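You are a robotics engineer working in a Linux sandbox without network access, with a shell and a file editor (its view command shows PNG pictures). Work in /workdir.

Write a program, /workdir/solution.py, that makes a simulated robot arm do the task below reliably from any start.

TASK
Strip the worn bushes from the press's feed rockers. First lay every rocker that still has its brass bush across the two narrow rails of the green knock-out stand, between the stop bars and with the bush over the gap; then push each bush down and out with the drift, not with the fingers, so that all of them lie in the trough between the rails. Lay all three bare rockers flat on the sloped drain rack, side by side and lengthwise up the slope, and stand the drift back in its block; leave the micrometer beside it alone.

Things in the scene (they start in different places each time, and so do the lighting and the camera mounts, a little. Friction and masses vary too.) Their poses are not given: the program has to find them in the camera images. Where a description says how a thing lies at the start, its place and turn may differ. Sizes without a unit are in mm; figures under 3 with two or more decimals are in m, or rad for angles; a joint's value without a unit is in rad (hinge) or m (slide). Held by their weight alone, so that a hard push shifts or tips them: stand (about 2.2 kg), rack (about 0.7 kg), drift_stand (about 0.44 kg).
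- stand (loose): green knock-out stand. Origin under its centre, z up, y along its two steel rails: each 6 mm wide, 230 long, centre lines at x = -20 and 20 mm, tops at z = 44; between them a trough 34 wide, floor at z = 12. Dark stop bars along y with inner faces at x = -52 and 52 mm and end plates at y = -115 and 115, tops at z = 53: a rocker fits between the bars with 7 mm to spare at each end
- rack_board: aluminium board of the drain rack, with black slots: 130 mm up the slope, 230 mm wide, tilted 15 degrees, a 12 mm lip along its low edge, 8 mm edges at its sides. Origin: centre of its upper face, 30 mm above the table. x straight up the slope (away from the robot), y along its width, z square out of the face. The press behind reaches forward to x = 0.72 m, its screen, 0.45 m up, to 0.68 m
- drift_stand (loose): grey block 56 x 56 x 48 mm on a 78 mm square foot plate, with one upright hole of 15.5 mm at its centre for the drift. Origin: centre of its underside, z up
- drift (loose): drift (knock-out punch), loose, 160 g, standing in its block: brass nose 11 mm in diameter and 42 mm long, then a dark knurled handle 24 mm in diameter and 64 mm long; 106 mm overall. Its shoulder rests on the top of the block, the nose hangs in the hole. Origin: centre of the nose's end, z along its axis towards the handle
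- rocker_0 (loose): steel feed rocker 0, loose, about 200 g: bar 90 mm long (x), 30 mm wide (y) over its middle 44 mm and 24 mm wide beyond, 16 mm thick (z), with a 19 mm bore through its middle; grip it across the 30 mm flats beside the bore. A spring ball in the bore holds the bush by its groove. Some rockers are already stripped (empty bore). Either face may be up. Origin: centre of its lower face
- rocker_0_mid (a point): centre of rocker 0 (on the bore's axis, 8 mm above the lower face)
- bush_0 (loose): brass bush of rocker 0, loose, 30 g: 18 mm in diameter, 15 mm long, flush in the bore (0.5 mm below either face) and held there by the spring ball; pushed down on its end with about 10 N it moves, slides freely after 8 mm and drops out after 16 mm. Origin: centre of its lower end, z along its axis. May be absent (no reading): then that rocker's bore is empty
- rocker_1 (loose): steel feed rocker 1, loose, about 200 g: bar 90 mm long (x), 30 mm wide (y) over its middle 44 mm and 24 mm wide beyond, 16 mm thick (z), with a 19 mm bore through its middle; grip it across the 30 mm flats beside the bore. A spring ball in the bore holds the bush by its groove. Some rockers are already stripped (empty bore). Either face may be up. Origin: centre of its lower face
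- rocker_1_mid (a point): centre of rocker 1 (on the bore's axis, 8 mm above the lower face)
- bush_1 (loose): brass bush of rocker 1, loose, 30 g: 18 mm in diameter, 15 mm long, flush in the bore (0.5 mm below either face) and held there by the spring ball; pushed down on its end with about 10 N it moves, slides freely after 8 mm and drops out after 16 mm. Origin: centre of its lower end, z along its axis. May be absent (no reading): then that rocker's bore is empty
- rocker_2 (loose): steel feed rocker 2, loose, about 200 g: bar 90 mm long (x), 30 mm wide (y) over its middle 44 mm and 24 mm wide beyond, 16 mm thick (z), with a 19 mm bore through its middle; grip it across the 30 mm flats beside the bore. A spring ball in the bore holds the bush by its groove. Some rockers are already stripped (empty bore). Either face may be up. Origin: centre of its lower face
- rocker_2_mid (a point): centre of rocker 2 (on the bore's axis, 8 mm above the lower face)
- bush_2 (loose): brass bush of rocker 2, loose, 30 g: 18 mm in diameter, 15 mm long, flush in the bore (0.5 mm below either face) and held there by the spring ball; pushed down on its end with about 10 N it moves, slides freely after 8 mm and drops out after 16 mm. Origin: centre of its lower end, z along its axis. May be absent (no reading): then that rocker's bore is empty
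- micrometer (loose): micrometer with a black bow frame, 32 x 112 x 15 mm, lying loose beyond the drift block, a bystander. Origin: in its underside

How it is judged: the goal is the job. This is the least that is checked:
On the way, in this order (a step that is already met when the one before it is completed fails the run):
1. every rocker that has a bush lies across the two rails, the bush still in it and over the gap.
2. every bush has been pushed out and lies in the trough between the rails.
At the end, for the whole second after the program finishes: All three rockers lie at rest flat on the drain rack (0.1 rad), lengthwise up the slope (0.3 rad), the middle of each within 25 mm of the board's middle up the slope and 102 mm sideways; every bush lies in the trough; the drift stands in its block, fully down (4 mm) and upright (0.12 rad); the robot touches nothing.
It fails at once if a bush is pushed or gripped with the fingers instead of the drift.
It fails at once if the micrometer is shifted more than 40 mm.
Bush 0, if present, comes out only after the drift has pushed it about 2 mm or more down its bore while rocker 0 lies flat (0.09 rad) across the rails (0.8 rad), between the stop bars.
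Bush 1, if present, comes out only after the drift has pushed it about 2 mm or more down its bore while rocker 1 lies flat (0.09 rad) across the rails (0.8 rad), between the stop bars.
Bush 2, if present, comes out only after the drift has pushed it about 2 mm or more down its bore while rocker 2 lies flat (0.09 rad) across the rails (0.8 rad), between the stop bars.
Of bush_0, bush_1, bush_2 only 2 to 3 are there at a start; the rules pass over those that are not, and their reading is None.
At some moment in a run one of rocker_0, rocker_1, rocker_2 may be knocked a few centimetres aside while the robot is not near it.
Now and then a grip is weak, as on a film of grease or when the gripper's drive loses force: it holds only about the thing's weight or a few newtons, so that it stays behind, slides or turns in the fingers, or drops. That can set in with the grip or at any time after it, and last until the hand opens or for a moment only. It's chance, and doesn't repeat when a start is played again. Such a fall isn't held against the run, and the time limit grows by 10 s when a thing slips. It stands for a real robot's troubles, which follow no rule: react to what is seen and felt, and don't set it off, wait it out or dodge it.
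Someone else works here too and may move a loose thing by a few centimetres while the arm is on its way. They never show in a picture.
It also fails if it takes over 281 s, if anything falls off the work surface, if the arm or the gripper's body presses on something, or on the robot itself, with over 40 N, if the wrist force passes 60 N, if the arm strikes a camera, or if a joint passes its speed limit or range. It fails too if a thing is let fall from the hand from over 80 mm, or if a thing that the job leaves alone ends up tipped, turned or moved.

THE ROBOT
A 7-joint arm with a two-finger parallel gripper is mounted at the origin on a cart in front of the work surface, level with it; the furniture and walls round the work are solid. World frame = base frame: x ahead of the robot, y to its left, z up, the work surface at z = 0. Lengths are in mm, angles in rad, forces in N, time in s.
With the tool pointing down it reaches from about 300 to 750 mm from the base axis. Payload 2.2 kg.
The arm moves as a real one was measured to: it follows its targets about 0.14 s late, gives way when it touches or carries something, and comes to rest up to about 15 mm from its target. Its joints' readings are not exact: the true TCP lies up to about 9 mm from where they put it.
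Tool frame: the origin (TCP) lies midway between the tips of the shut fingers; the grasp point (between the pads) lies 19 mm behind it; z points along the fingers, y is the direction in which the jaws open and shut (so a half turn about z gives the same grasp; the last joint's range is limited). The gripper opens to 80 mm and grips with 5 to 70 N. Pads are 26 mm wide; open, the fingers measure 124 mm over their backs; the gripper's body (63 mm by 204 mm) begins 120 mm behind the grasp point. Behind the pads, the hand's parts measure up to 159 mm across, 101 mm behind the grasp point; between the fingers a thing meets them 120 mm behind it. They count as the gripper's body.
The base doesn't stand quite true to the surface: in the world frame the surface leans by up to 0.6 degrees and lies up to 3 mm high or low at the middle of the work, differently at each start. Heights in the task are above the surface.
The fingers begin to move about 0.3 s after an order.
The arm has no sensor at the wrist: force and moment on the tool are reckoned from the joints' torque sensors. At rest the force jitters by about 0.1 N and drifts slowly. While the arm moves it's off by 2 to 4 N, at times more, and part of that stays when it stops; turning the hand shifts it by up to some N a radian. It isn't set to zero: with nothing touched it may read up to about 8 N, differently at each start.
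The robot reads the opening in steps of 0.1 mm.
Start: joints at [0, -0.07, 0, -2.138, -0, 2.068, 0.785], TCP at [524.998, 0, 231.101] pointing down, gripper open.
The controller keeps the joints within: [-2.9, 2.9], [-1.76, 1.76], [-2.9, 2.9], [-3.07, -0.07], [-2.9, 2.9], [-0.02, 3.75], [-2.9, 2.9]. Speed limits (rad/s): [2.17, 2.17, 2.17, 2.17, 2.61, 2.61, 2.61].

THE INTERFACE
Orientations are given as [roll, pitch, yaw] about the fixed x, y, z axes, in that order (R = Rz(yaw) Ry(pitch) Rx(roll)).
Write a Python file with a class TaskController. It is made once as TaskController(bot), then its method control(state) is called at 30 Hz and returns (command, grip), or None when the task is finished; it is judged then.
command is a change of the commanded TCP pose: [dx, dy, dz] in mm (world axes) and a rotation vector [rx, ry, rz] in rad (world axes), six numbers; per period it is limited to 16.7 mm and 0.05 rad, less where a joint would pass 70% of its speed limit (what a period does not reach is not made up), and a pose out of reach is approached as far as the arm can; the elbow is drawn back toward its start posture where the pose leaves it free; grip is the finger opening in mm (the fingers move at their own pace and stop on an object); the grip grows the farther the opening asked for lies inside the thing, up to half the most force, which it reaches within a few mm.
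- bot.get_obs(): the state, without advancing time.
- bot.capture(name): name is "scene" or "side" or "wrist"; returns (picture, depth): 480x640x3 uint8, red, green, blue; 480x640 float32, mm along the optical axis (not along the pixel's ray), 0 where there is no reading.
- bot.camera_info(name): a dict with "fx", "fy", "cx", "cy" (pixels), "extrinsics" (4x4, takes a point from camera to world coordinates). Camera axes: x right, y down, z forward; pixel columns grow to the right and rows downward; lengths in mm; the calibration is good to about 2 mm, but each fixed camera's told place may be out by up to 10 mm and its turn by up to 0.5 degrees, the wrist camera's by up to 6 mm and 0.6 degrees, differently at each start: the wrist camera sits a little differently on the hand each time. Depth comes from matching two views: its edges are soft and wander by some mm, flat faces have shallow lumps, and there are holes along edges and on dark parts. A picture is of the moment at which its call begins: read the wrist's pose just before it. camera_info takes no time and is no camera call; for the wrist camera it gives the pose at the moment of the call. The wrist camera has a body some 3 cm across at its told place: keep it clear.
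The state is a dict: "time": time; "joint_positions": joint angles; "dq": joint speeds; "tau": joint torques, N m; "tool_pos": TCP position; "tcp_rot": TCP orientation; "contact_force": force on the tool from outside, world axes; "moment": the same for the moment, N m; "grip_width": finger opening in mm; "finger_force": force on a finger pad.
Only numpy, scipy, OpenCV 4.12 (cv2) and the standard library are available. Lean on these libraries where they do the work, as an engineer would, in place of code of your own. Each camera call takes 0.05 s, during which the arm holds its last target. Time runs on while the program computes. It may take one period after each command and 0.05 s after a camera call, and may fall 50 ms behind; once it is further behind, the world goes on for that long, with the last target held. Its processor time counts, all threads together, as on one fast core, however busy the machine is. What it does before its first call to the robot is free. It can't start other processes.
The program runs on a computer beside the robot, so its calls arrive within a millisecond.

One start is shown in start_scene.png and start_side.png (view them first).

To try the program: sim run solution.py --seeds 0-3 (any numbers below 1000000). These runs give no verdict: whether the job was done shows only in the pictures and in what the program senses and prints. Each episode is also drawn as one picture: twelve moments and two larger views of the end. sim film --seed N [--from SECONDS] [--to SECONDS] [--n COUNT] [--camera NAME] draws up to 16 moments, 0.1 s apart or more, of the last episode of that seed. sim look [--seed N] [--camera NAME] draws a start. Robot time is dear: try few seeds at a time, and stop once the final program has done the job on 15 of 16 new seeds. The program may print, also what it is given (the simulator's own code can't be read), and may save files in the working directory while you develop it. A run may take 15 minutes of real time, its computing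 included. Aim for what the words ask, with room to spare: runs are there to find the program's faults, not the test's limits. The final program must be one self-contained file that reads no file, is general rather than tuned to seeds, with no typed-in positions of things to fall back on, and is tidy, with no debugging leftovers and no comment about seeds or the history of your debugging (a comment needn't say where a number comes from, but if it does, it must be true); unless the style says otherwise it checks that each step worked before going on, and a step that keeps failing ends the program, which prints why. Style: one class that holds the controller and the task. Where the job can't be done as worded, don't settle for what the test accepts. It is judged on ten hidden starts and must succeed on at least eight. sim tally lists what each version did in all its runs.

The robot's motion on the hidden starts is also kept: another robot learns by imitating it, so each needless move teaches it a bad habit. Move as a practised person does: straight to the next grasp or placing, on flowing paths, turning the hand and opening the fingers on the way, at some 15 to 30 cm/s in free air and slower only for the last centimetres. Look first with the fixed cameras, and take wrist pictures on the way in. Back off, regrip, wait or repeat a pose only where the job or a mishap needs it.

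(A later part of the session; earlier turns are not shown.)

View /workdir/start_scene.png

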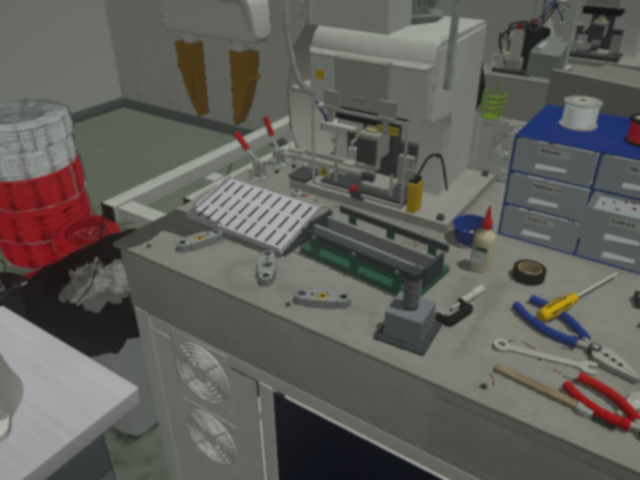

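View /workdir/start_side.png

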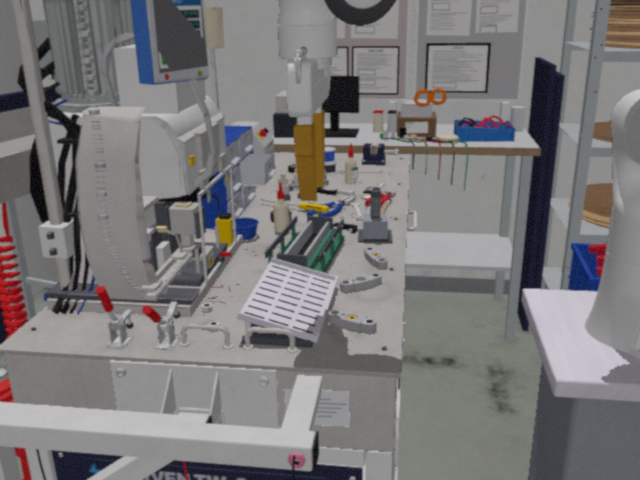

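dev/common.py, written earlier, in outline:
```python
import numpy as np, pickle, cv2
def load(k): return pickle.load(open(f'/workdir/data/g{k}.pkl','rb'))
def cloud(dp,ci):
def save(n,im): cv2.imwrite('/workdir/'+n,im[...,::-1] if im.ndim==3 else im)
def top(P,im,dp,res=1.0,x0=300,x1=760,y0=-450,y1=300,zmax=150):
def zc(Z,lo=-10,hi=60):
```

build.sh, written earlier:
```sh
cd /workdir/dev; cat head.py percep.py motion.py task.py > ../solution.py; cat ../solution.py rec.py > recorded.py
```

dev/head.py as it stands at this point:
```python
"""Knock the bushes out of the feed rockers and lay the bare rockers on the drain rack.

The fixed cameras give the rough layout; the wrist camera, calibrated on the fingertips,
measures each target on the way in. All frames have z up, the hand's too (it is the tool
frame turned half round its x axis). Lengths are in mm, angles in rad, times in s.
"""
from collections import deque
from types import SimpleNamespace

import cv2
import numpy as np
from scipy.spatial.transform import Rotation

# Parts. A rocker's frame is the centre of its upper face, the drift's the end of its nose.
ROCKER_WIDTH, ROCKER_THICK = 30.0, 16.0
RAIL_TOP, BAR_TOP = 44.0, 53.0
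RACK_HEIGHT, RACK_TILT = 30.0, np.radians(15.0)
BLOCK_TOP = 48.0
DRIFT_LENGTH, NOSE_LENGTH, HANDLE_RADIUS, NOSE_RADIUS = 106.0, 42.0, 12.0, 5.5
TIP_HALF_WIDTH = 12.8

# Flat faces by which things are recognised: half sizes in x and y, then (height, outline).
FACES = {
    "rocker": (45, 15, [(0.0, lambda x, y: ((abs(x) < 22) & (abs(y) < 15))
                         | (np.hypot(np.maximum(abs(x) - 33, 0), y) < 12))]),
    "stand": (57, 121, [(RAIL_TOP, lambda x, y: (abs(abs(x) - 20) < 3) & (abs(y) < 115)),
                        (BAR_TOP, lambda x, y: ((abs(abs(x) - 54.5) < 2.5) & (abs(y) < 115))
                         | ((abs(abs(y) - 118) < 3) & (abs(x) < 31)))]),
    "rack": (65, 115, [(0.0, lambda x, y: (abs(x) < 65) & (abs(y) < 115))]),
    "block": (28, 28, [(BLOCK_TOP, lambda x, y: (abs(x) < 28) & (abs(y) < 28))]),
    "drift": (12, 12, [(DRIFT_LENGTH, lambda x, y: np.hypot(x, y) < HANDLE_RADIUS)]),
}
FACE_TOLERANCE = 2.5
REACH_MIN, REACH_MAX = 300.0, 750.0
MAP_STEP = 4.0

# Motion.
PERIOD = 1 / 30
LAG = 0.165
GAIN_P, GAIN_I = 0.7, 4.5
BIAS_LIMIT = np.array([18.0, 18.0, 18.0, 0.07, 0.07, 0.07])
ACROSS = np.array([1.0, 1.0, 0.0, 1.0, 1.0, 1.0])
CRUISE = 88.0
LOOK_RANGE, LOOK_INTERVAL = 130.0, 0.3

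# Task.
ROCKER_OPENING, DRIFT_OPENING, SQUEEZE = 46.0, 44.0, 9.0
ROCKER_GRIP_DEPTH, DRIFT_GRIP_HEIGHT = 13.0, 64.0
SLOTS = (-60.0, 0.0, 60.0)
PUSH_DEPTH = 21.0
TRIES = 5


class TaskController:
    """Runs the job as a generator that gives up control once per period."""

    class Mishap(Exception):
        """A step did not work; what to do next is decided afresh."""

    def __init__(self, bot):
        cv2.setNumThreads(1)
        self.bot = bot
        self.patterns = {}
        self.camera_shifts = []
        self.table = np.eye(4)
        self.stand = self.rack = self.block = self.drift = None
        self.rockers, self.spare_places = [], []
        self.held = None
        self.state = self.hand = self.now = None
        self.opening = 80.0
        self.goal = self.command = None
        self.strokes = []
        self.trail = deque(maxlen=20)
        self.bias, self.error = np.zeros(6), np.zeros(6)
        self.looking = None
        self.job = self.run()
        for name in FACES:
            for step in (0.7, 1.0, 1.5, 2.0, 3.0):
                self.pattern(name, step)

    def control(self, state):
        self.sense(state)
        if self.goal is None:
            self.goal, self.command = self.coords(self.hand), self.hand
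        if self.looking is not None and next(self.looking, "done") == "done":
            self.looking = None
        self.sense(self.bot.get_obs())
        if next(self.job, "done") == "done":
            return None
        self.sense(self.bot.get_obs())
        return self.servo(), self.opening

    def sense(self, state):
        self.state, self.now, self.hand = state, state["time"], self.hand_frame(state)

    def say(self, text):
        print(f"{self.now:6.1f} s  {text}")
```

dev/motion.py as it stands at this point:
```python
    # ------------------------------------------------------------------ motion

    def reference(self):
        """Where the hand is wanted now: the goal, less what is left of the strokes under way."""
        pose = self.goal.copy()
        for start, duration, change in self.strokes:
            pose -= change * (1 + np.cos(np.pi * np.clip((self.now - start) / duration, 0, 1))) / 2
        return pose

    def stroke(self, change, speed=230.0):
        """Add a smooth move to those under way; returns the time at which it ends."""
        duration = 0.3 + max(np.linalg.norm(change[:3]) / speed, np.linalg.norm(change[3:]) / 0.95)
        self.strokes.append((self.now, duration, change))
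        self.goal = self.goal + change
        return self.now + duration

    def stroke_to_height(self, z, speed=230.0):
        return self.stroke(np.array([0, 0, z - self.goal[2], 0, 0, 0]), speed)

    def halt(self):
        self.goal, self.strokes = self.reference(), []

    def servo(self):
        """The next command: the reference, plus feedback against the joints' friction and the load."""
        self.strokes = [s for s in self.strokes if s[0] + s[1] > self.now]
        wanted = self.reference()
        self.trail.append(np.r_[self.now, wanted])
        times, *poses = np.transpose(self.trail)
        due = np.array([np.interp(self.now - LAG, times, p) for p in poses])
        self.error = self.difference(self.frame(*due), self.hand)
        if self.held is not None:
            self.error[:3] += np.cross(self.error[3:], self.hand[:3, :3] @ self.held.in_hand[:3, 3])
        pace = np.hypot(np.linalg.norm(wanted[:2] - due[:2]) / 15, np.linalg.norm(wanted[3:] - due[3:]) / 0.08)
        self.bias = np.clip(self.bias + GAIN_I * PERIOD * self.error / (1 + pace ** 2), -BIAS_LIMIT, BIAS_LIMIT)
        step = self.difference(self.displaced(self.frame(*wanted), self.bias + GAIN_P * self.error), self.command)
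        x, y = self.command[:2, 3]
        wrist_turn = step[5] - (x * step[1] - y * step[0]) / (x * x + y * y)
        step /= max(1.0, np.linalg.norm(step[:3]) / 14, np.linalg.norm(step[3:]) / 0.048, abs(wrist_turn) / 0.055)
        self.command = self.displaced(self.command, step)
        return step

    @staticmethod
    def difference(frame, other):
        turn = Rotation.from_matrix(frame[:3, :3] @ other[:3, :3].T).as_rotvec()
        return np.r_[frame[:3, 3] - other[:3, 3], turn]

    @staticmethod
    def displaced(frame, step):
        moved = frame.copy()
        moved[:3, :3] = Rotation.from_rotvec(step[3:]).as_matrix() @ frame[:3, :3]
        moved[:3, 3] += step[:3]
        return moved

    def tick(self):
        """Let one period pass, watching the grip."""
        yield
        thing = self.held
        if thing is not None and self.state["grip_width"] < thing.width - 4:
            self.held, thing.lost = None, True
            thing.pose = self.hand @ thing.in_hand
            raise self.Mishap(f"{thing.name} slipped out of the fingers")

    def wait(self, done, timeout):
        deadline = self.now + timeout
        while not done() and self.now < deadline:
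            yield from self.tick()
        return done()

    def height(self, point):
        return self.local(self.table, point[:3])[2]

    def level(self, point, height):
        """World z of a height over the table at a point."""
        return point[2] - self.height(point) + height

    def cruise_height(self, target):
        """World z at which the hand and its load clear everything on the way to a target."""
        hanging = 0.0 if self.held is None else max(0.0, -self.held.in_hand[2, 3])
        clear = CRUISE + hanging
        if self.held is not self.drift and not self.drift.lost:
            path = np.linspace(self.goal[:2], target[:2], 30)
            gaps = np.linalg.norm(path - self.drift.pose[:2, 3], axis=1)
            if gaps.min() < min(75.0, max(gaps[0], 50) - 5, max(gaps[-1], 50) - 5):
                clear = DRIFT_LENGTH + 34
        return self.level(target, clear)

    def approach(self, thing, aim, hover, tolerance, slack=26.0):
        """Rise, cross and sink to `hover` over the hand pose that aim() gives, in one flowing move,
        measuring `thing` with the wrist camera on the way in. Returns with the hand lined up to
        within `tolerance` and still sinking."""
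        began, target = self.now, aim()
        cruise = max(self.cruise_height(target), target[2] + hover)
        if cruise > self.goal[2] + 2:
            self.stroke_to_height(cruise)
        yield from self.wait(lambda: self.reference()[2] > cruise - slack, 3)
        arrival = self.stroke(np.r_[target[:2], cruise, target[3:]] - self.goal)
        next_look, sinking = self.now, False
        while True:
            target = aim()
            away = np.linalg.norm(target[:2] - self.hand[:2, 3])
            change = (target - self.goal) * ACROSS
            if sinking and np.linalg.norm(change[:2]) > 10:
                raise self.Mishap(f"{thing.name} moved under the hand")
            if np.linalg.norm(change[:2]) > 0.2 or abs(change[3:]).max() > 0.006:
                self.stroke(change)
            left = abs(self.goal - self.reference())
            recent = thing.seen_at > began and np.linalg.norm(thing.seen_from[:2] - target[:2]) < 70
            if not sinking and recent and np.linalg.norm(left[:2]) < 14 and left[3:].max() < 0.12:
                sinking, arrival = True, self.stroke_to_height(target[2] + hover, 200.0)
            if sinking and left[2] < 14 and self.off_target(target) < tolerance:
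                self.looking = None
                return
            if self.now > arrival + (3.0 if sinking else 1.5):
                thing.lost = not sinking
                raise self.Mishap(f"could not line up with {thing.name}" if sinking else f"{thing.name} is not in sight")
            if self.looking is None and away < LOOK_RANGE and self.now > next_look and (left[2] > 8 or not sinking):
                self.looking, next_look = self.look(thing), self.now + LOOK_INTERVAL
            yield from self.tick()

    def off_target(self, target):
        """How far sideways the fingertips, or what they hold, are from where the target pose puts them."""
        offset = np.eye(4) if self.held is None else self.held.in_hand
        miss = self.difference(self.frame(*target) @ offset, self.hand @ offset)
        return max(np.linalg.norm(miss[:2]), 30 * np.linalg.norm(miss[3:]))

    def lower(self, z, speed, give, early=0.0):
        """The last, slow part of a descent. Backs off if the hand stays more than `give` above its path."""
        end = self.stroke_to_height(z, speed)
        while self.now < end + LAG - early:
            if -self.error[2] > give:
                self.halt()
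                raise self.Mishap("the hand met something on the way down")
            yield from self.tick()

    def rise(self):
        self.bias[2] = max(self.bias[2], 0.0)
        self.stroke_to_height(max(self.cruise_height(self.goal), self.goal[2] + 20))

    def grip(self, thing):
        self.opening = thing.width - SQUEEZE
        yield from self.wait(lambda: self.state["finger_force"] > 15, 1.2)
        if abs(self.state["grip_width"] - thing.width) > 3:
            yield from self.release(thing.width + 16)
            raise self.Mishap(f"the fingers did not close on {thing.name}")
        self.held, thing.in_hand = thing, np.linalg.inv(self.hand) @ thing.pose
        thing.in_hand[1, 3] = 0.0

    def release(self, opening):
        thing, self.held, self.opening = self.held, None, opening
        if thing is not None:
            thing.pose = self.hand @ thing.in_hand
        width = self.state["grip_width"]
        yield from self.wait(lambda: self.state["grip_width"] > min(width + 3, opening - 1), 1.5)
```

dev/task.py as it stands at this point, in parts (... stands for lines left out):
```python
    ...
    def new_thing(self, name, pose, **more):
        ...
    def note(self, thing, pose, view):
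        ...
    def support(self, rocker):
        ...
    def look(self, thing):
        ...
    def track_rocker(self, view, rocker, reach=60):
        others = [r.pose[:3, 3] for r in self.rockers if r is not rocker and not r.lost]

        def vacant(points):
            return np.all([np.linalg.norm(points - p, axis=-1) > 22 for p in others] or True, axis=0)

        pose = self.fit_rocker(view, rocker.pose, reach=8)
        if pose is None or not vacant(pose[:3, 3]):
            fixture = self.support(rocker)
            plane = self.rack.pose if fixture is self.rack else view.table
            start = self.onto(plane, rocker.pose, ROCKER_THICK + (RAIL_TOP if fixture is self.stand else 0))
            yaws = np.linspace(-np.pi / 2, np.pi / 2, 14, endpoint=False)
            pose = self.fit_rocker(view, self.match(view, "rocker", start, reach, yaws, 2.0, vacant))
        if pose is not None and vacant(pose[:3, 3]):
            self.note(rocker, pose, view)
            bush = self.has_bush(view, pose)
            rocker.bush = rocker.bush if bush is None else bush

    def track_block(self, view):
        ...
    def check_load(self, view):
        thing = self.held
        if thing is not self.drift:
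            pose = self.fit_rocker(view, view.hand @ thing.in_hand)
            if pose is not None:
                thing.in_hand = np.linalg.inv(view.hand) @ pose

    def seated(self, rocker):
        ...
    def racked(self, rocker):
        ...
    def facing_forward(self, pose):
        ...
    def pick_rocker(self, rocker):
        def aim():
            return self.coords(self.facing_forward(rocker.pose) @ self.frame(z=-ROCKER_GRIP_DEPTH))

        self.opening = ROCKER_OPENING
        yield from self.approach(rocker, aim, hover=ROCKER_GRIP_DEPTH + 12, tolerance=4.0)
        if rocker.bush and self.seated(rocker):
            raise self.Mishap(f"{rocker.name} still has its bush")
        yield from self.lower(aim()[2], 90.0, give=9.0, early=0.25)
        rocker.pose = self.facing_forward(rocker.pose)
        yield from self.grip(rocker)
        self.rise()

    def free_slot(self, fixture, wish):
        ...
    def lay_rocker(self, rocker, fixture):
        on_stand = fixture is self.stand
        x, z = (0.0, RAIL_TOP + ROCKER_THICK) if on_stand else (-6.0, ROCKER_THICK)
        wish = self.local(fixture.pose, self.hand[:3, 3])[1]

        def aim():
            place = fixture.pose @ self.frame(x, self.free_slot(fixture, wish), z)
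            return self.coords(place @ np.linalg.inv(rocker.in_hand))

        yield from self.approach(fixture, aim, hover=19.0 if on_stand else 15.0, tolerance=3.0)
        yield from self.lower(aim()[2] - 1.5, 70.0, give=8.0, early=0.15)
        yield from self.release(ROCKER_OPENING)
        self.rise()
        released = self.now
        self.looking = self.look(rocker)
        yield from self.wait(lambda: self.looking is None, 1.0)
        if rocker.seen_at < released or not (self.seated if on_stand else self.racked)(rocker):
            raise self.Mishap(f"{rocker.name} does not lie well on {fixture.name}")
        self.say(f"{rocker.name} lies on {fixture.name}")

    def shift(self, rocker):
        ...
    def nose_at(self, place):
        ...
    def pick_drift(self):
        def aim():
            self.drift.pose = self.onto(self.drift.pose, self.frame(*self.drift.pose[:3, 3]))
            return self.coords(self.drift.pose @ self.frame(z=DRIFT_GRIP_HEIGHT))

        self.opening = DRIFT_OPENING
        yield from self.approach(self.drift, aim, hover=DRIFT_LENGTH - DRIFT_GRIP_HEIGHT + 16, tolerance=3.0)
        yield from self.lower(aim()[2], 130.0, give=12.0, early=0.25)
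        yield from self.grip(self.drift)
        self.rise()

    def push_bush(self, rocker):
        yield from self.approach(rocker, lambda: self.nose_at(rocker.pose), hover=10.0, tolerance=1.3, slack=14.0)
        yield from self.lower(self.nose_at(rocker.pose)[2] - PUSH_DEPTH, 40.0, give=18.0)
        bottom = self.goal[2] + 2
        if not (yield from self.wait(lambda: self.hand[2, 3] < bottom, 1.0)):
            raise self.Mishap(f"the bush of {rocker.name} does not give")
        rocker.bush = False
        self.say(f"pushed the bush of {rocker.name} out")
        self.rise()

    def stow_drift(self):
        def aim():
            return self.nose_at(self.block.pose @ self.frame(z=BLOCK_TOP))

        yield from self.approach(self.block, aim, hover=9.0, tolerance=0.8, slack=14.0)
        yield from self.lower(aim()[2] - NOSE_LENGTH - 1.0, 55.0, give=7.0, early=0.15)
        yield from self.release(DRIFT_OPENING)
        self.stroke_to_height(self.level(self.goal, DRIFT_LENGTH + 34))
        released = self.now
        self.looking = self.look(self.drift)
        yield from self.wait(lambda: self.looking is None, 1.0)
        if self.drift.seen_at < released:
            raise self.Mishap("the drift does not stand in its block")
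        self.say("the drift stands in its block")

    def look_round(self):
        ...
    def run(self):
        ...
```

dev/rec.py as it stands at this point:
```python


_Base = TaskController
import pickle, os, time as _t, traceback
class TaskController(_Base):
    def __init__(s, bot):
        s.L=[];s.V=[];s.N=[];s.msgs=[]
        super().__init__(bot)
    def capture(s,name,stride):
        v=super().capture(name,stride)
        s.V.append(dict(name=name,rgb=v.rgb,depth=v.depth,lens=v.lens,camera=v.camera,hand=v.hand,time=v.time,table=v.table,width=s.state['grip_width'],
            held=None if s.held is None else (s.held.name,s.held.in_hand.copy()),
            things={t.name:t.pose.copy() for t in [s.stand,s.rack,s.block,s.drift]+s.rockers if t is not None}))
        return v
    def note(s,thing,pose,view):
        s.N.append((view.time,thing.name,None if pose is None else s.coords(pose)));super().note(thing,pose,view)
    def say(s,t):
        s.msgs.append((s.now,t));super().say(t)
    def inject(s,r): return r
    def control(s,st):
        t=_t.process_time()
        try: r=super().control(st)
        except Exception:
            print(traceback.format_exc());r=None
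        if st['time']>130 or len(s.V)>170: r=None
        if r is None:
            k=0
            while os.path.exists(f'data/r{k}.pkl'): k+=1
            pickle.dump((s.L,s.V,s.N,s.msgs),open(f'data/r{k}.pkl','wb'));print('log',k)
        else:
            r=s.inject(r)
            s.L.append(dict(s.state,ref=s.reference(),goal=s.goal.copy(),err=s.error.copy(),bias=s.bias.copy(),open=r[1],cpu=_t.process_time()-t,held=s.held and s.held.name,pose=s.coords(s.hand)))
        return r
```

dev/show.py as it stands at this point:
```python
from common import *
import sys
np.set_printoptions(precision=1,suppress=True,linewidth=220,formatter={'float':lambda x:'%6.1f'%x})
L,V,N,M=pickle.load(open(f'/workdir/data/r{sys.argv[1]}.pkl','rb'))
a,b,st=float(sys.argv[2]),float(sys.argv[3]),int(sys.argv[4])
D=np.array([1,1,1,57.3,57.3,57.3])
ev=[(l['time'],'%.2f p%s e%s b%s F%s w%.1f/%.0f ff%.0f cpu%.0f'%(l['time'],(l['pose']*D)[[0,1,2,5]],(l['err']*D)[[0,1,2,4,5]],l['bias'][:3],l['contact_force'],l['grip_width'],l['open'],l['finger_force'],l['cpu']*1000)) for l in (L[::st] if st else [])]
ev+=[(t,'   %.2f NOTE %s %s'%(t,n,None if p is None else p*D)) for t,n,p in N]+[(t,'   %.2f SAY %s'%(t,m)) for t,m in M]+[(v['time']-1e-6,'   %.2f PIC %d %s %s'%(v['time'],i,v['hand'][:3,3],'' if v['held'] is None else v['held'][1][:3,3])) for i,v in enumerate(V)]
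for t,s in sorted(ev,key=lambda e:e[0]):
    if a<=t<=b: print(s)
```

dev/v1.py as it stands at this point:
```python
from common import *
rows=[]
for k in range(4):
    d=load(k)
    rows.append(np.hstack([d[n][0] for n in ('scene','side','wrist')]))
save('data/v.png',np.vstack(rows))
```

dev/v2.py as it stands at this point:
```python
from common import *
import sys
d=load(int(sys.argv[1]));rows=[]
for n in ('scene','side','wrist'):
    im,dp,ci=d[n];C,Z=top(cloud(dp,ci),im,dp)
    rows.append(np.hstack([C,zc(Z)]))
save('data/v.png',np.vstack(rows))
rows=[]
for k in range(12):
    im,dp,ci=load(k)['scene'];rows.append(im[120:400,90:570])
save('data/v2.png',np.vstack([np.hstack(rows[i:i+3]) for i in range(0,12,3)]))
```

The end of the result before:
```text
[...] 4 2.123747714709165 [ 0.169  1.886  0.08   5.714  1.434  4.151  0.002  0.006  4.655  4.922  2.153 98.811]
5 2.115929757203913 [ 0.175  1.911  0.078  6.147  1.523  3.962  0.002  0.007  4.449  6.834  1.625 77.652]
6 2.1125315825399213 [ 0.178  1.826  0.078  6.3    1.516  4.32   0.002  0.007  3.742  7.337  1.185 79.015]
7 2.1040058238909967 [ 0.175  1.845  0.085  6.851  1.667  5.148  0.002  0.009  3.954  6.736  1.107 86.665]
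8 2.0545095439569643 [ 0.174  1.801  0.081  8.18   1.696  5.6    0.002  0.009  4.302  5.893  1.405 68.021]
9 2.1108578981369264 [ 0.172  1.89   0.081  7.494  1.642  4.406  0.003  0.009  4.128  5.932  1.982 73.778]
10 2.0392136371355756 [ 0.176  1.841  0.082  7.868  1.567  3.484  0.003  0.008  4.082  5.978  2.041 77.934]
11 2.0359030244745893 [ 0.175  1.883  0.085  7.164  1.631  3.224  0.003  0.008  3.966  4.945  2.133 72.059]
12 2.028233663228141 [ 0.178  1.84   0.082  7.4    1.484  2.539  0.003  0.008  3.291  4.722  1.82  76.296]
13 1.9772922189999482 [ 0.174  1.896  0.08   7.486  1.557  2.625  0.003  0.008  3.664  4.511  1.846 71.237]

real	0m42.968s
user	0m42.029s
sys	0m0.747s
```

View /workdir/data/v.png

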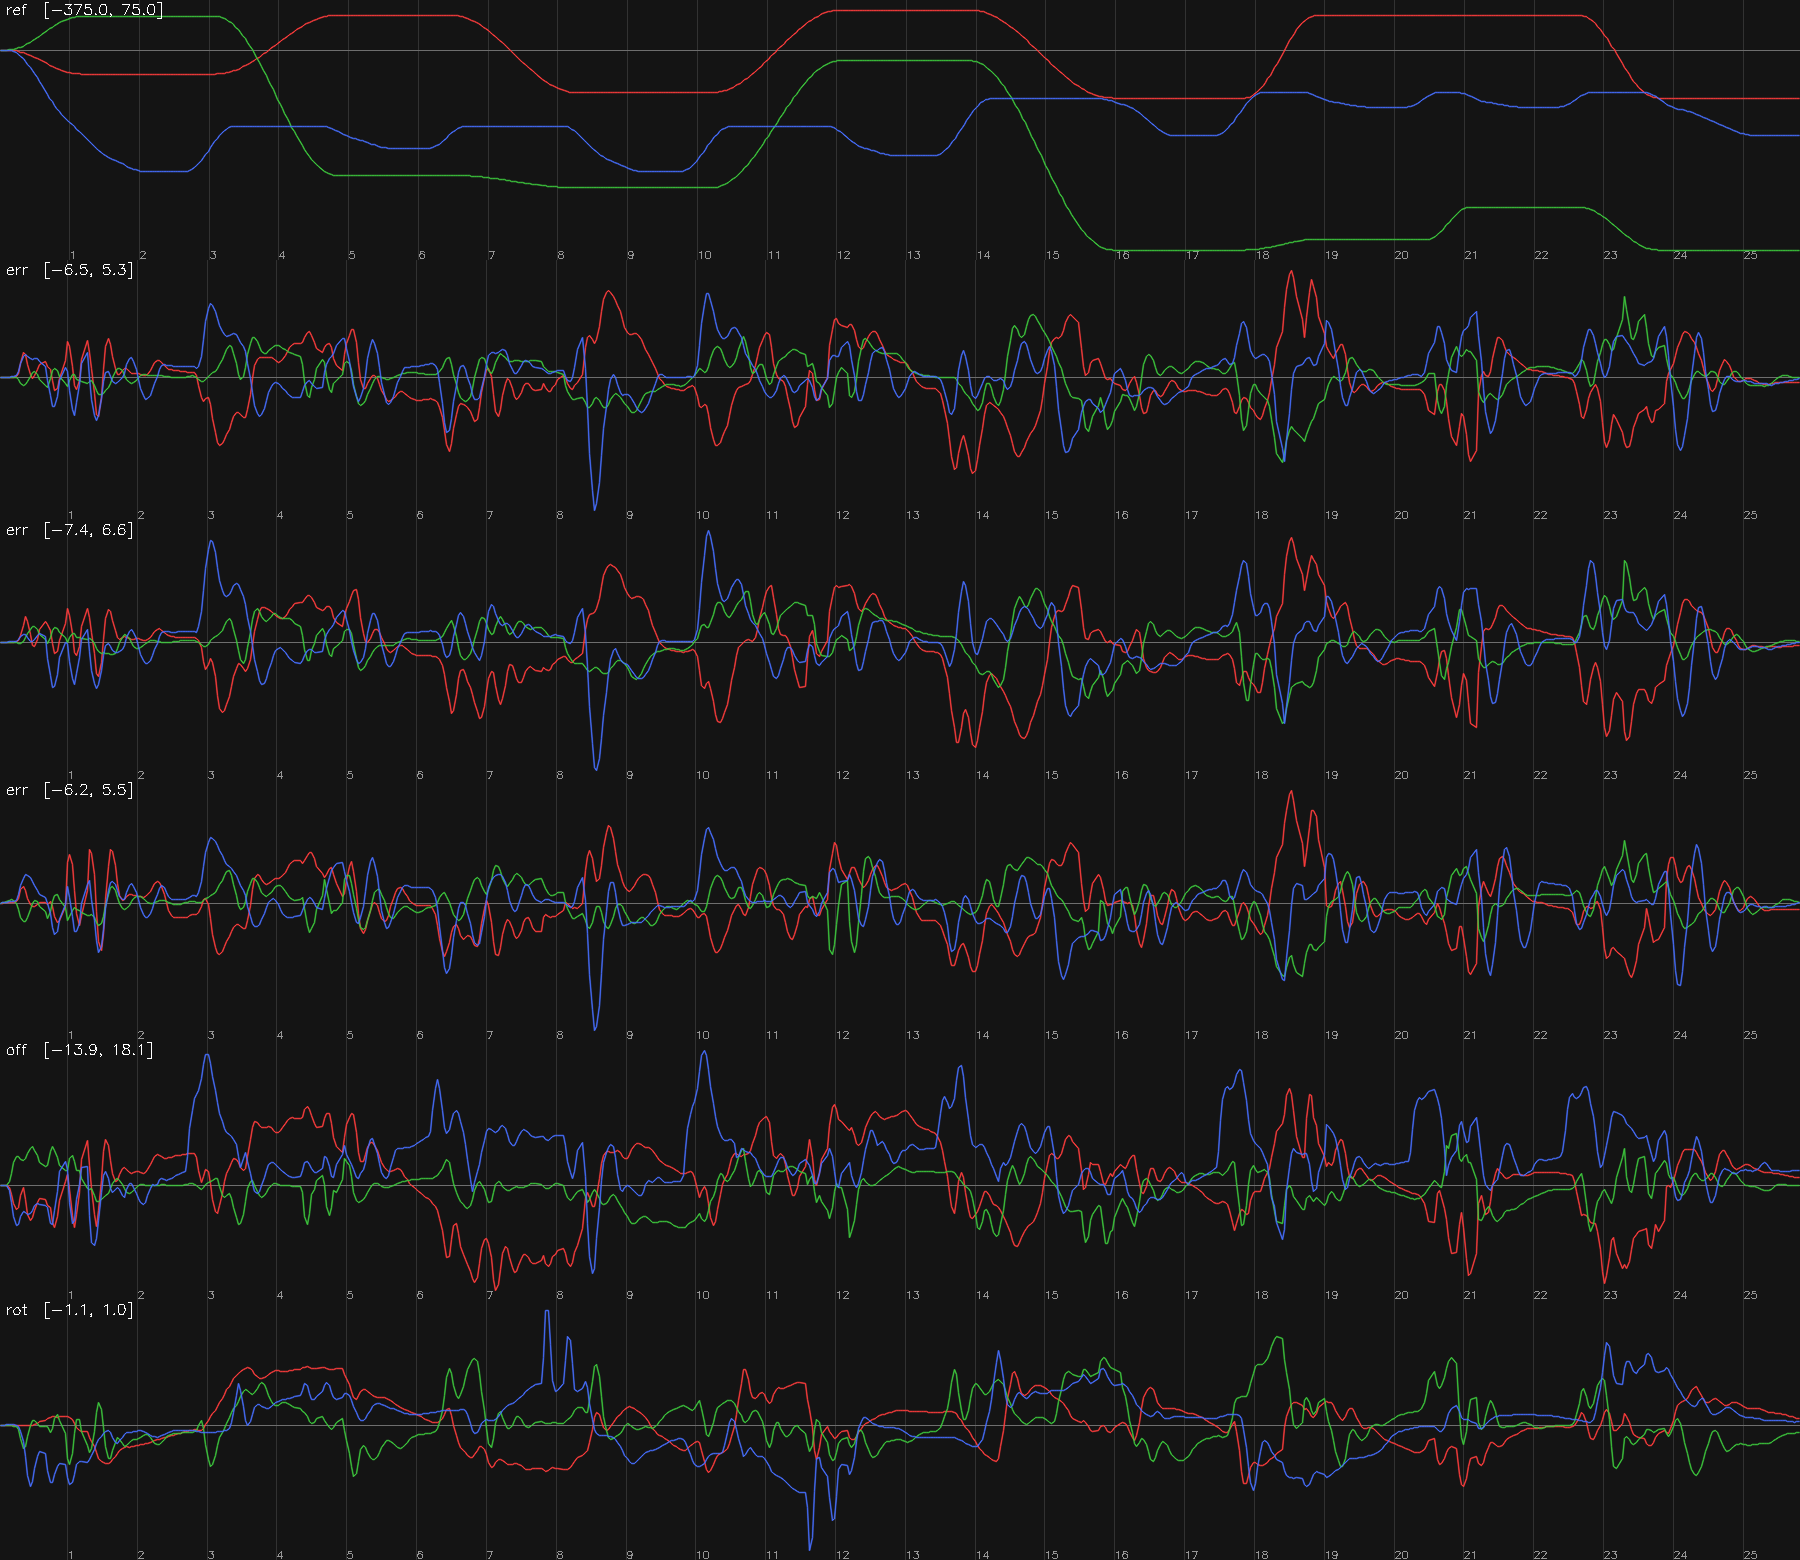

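```bash
cd /workdir/dev; python3 - <<'E'
import re
s=open('head.py').read()
s=s.replace('''LAG = 0.165
GAIN_P, GAIN_I = 0.7, 4.5
BIAS_LIMIT = np.array([18.0, 18.0, 18.0, 0.07, 0.07, 0.07])
''','''LAG = 0.172
GAIN_P = np.repeat([1.6, 1.3], 3)
GAIN_I = np.repeat([6.5, 3.0], 3)
GAIN_D = np.repeat([0.09, 0.0], 3)
INERTIA = np.array([0.003, 0.003, 0.008])
FRICTION_BACK, FRICTION_FORTH = np.array([3.0, 3.0, 2.0]), np.array([3.0, 3.0, 5.0])
BIAS_LIMIT = np.repeat([14.0, 0.07], 3)
''').replace("130.0, 0.3","125.0, 0.4").replace("46.0, 44.0, 9.0","46.0, 44.0, 11.0")
open('head.py','w').write(s)
s=open('motion.py').read()
a=s.index("        self.trail.append");b=s.index("        x, y = self.command")
s=s[:a]+'''        elapsed = self.now - self.trail[-1][0] if self.trail else PERIOD
        self.trail.append(np.r_[self.now, wanted])
        times, *poses = np.transpose(self.trail)
        due, before, earlier = np.transpose([np.interp(self.now - np.array([LAG, 0.1, 0.2]), times, p) for p in poses])
        velocity, acceleration = (wanted - before)[:3] / 0.1, (wanted - 2 * before + earlier)[:3] / 0.01
        last_error, self.error = self.error, self.difference(self.frame(*due), self.hand)
        pace = np.linalg.norm(velocity) / 75
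        self.bias = np.clip(self.bias + GAIN_I * PERIOD * self.error / (1 + pace ** 2), -BIAS_LIMIT, BIAS_LIMIT)
        offset = self.bias + GAIN_P * self.error + GAIN_D * (self.error - last_error) / max(elapsed, PERIOD)
        offset[:3] += INERTIA * acceleration
        offset[:3] += np.where(velocity > 0, FRICTION_FORTH, FRICTION_BACK) * np.tanh(velocity / 15)
        step = self.difference(self.displaced(self.frame(*wanted), offset), self.command)
'''+s[b:]
s=s.replace("np.linalg.norm(step[:3]) / 14","np.linalg.norm(step[:3]) / 16").replace("duration = 0.3 + max","duration = 0.35 + max")
s=s.replace("< thing.width - 4:","< thing.width - 7:").replace('''if abs(self.state["grip_width"] - thing.width) > 3:''','''if not -5 < self.state["grip_width"] - thing.width < 2:''')
s=s.replace("        self.bias[2] = max(self.bias[2], 0.0)\n","        self.bias[2] = max(self.bias[2], 0.0)\n")
a=s.index("    def approach");b=s.index("    def off_target")
s=s[:a]+'''    def approach(self, thing, aim, hover, tolerance, near, slack=26.0):
        """Rise, cross and sink to `hover` over the hand pose that aim() gives, in one flowing move.
        The wrist camera follows `thing` on the way in, until it has seen it from within `near`.
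        Returns with the hand lined up to within `tolerance` and still sinking."""
        began, target = self.now, aim()
        cruise = max(self.cruise_height(target), target[2] + hover)
        if cruise > self.goal[2] + 2:
            self.stroke_to_height(cruise)
        yield from self.wait(lambda: self.reference()[2] > cruise - slack, 3)
        deadline = self.stroke(np.r_[target[:2], cruise, target[3:]] - self.goal) + 2.0
        looked_at, looked_near, dipping, sinking = -np.inf, False, False, False
        while True:
            target = aim()
            change = (target - self.goal) * ACROSS
            if np.linalg.norm(change[:2]) > 0.2 or abs(change[3:]).max() > 0.006:
                self.stroke(change)
            left = abs(self.goal - self.reference())
            confirmed = thing.seen_at > began and np.linalg.norm(thing.seen_from[:2] - target[:2]) < near
            if not sinking and np.linalg.norm(left[:2]) < 16 and left[3:].max() < 0.12:
                if confirmed:
                    sinking, deadline = True, self.stroke_to_height(target[2] + hover, 180.0) + 3.0
                elif not dipping:
                    dipping = True
                    self.stroke_to_height(max(target[2] + hover, cruise - 18), 180.0)
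            elif sinking and left[2] < 12 and self.off_target(target) < tolerance:
                return
            if self.now > deadline:
                thing.lost = not sinking
                raise self.Mishap(f"could not line up with {thing.name}" if sinking else f"{thing.name} is not in sight")
            away = np.linalg.norm(target[:2] - self.hand[:2, 3])
            close = away < near - 3
            due = self.now > looked_at + LOOK_INTERVAL and (close or 2 * near < away < LOOK_RANGE)
            if self.looking is None and not confirmed and (due or close and not looked_near):
                self.looking, looked_at, looked_near = self.look(thing), self.now, close
            yield from self.tick()

'''+s[b:]
open('motion.py','w').write(s)
s=open('task.py').read()
s=s.replace("tolerance=4.0)","tolerance=4.0, near=22.0)").replace("15.0, tolerance=3.0)","15.0, tolerance=3.0, near=55.0)").replace("+ 16, tolerance=3.0)","+ 16, tolerance=3.0, near=22.0)").replace("tolerance=1.3, slack","tolerance=1.5, near=22.0, slack").replace("tolerance=0.8, slack","tolerance=0.8, near=15.0, slack")
s=s.replace('''        if pose is not None and vacant(pose[:3, 3]):
''','''        if pose is not None and vacant(pose[:3, 3]):
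            for plane in (view.table, self.rack.pose):
                if plane[:3, 2] @ pose[:3, 2] > np.cos(0.055):
                    pose = self.onto(plane, pose, self.local(plane, pose[:3, 3])[2])
''')
s=s.replace('''                thing.in_hand = np.linalg.inv(view.hand) @ pose
''','''                x, _, z, _, pitch, _ = self.relative(view.hand, pose)
                thing.in_hand = self.frame(x, 0, z, pitch=pitch if abs(pitch) > 0.025 else 0.0)
''')
open('task.py','w').write(s)
s=open('rec.py').read().replace("pose=s.coords(s.hand)","pose=s.coords(s.hand),cmd=s.command.copy()");open('rec.py','w').write(s)
E
cat > pl.py <<'E'
from common import *
import sys
L,V,N,M=pickle.load(open(f'/workdir/data/r{sys.argv[1]}.pkl','rb'))
a,b=(float(sys.argv[2]),float(sys.argv[3])) if len(sys.argv)>2 else (0,999)
L=[l for l in L if a<l['time']<b];g=lambda k:np.array([l[k] for l in L]);t=g('time');P=g('pose')
v=np.gradient(P[:,:3],t,axis=0)
plot([('z,grip,ff',t,np.c_[P[:,2],g('grip_width'),g('finger_force')]),('speed,vz',t,np.c_[np.linalg.norm(v,axis=1),v[:,2]]),('err',t,g('err')[:,:3]),('rot err',t,57*g('err')[:,3:]),('force',t,g('contact_force')),('bias',t,g('bias')[:,:3])],'data/v.png')
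E
cat > pics.py <<'E'
from common import *
import sys
L,V,N,M=pickle.load(open(f'/workdir/data/r{sys.argv[1]}.pkl','rb'))
ims=[]
for a in sys.argv[2:]:
    v=V[int(a.rstrip('d'))];im=v['rgb'].copy() if a[-1]!='d' else zc(np.where(v['depth']>0,-v['depth'],-999)+300,0,150)
    cv2.putText(im,'%s t=%.2f'%(a,v['time']),(5,20),0,.6,(255,255,0),2);ims.append(im)
while len(ims)%3: ims.append(ims[0]*0)
save('data/v2.png',np.vstack([np.hstack(ims[i:i+3]) for i in range(0,len(ims),3)]))
E
sh build.sh; cd ..; time sim run dev/recorded.py --seeds 0; cd dev; python3 pl.py 1; python3 show.py 1 0 200 0
```

View /workdir/data/v.png

```text
seed 0: stopped at 34.34 s: the program stopped with an error, or used up its computing time (34.34 s, 0.12 s of it while the program computed)
  peaks (forces smoothed over 0.04 s; joint_speed as a share of its limit): {'wrist_N': 4.77, 'joint_speed': 0.55}
  printed:
    Traceback (most recent call last):
      File "/workdir/dev/recorded.py", line 832, in control
        pickle.dump((s.L,s.V,s.N,s.msgs),open(f'data/r{k}.pkl','wb'));print('log',k)
        ~~~~~~~~~~~^^^^^^^^^^^^^^^^^^^^^^^^^^^^^^^^^^^^^^^^^^^^^^^^^^
    OSError: [Errno 27] File too large
       6.3 s  rocker A lies on the stand
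      12.2 s  rocker B lies on the stand
      19.0 s  rocker C lies on the stand
      25.2 s  pushed the bush of rocker C out
      27.6 s  pushed the bush of rocker B out
      30.0 s  pushed the bush of rocker A out
      33.7 s  the drift does not stand in its block
seed 0 drawn, picture: /workdir/pics/film_16_0.png
1 run

real	2m31.864s
user	0m0.062s
sys	0m0.013s
Traceback (most recent call last):
  File "/workdir/dev/pl.py", line 3, in <module>
    L,V,N,M=pickle.load(open(f'/workdir/data/r{sys.argv[1]}.pkl','rb'))
            ~~~~~~~~~~~^^^^^^^^^^^^^^^^^^^^^^^^^^^^^^^^^^^^^^^^^^^^^^^^
_pickle.UnpicklingError: pickle data was truncated
Traceback (most recent call last):
  File "/workdir/dev/show.py", line 4, in <module>
    L,V,N,M=pickle.load(open(f'/workdir/data/r{sys.argv[1]}.pkl','rb'))
            ~~~~~~~~~~~^^^^^^^^^^^^^^^^^^^^^^^^^^^^^^^^^^^^^^^^^^^^^^^^
_pickle.UnpicklingError: pickle data was truncated
```

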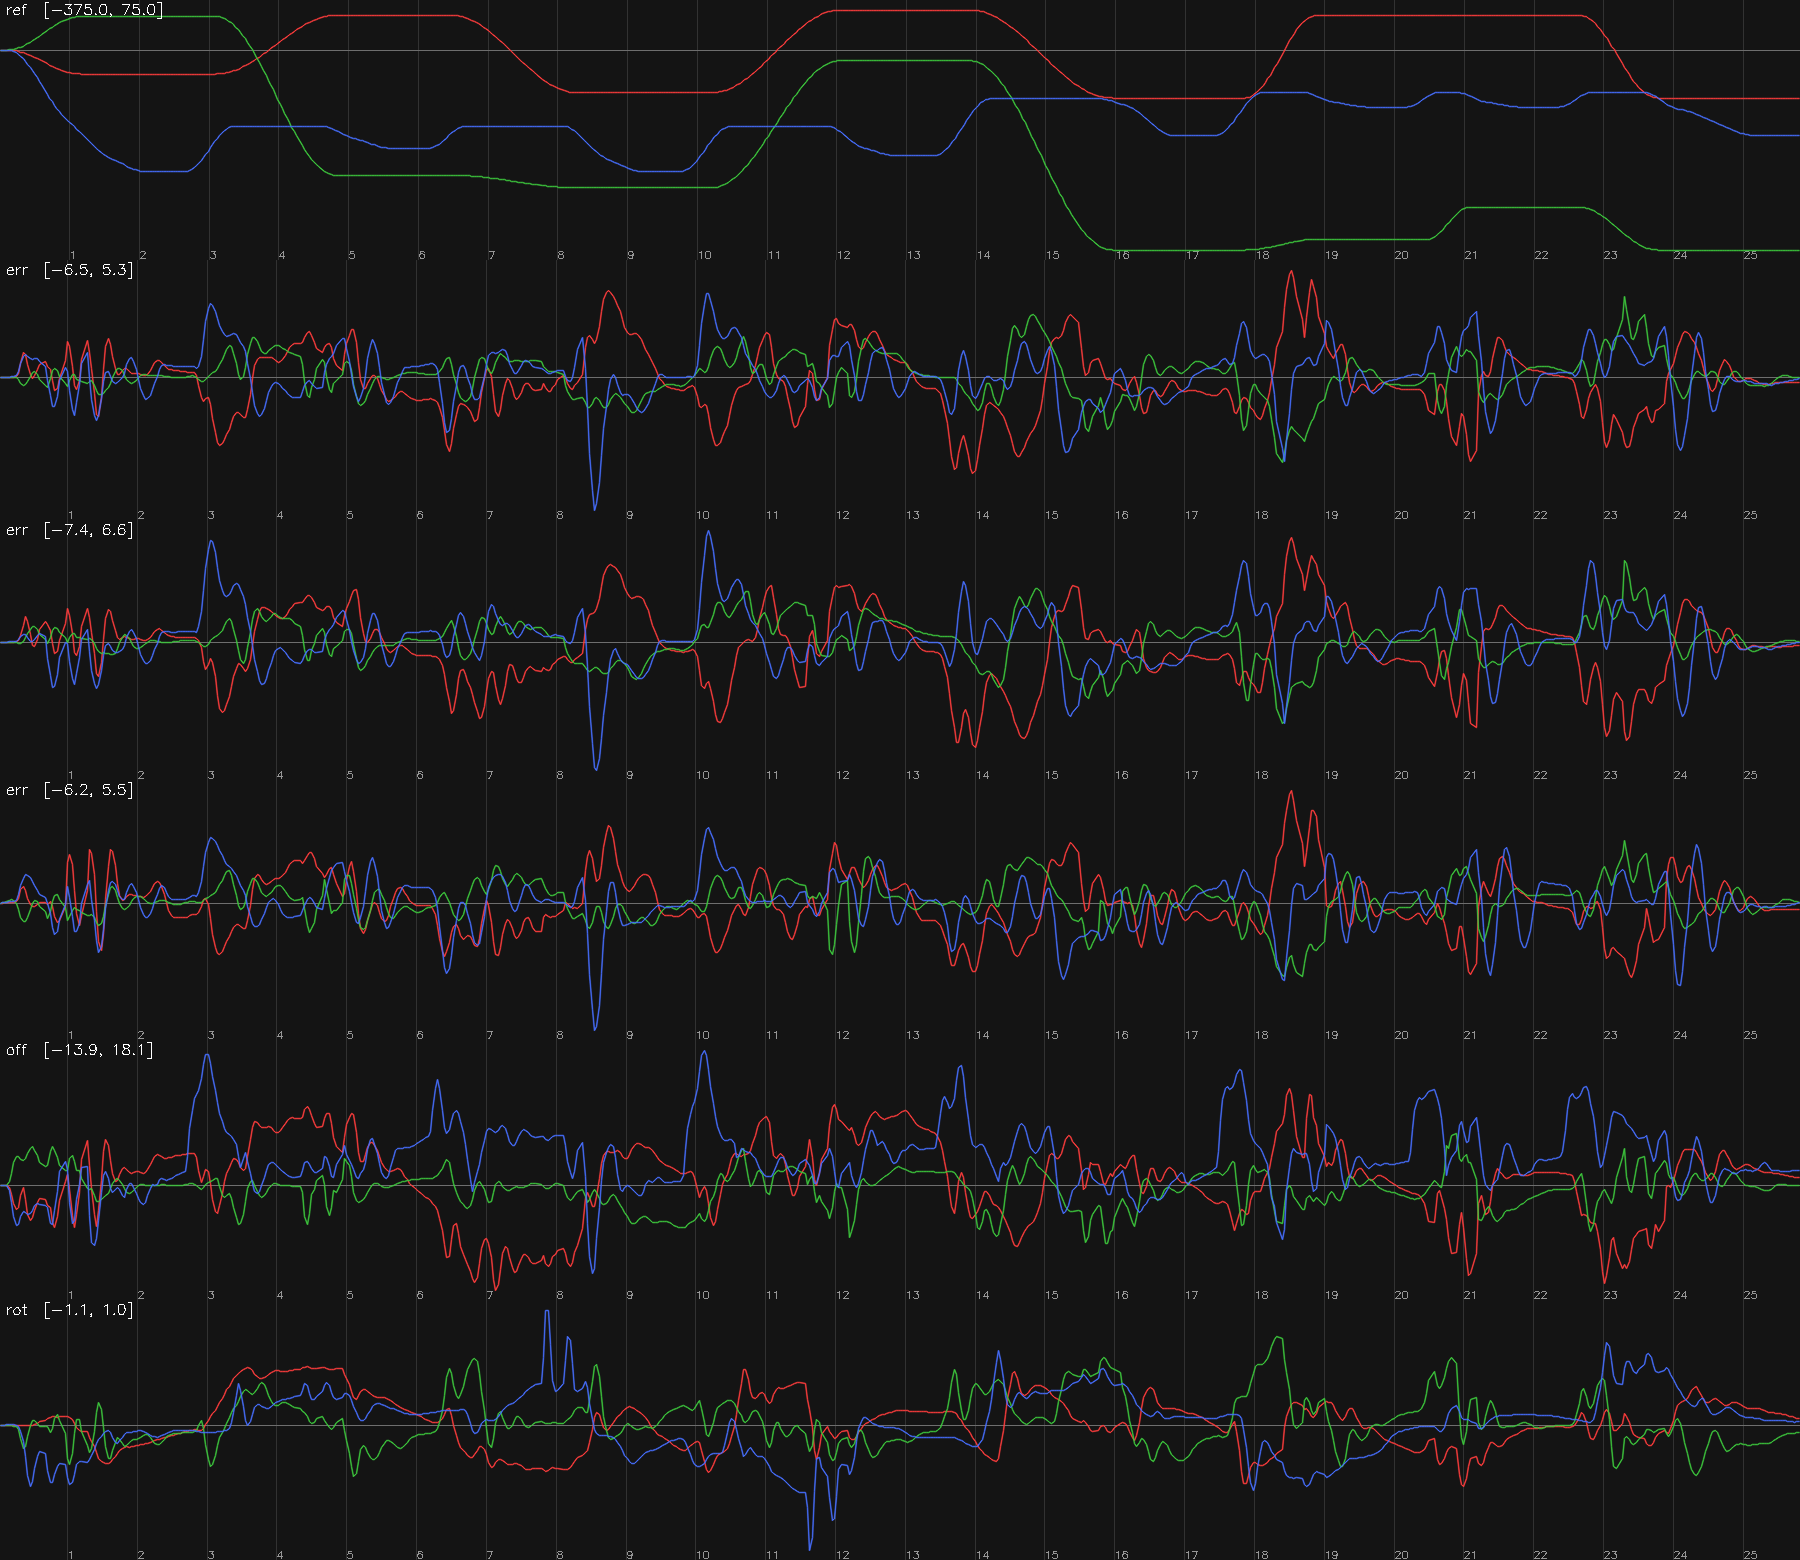

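View /workdir/pics/film_16_0.png

```bash
cd /workdir; ls -la data/r1.pkl; df -h . | tail -1; sim film --seed 0 --from 21.5 --to 33.5 --n 16 --camera wrist
```

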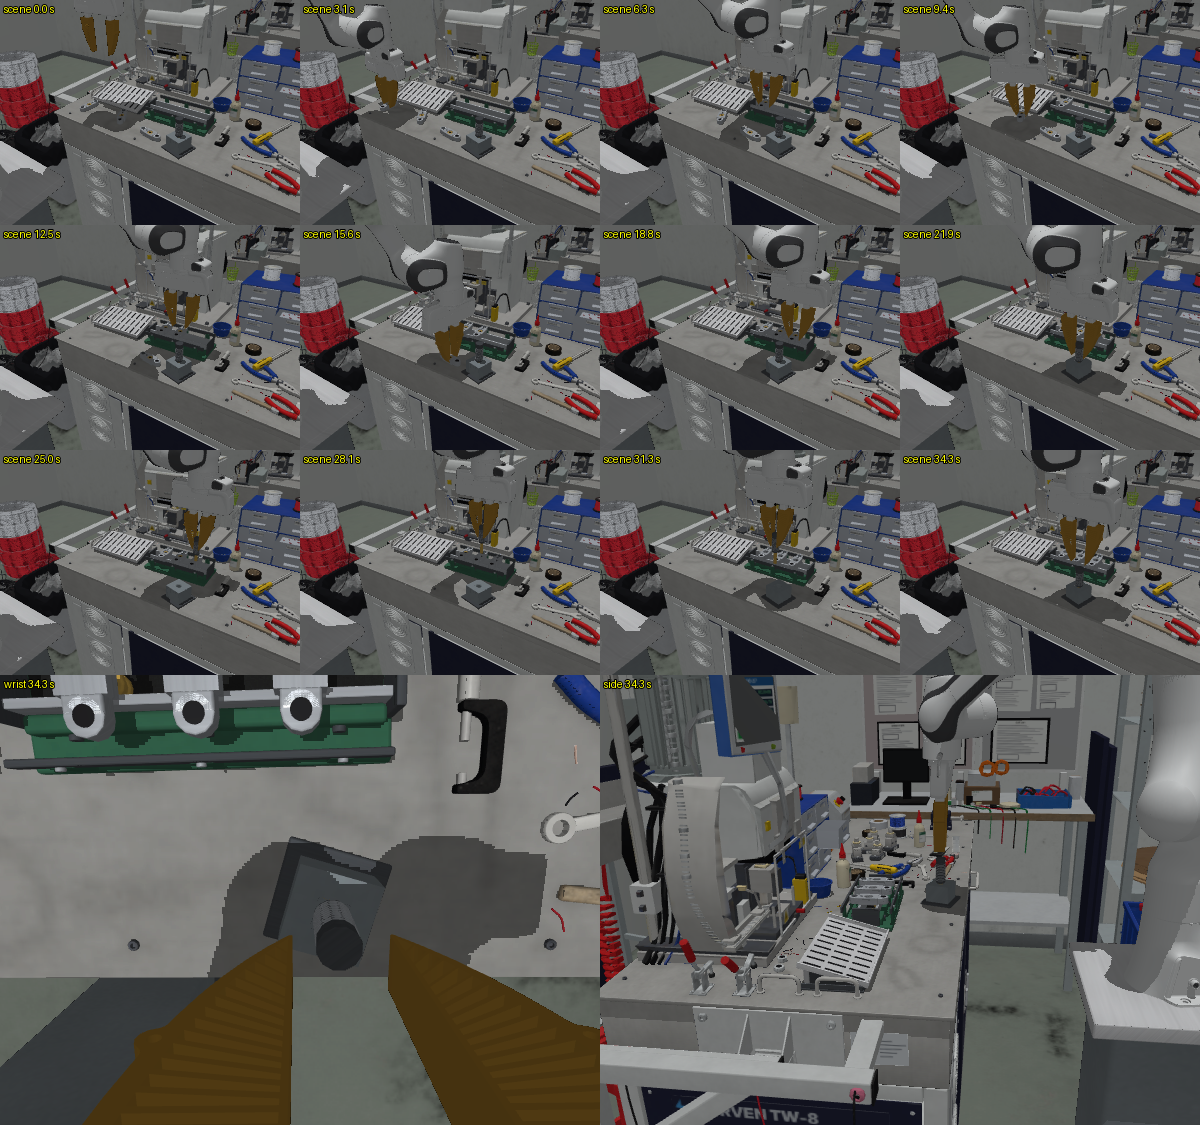

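```text
-rw-r--r-- 1 agent agent 67108864 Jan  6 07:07 data/r1.pkl
/dev/vda        252G  2.4G   79G   3% /
picture: /workdir/pics/part_0_0.png
```

View /workdir/pics/part_0_0.png

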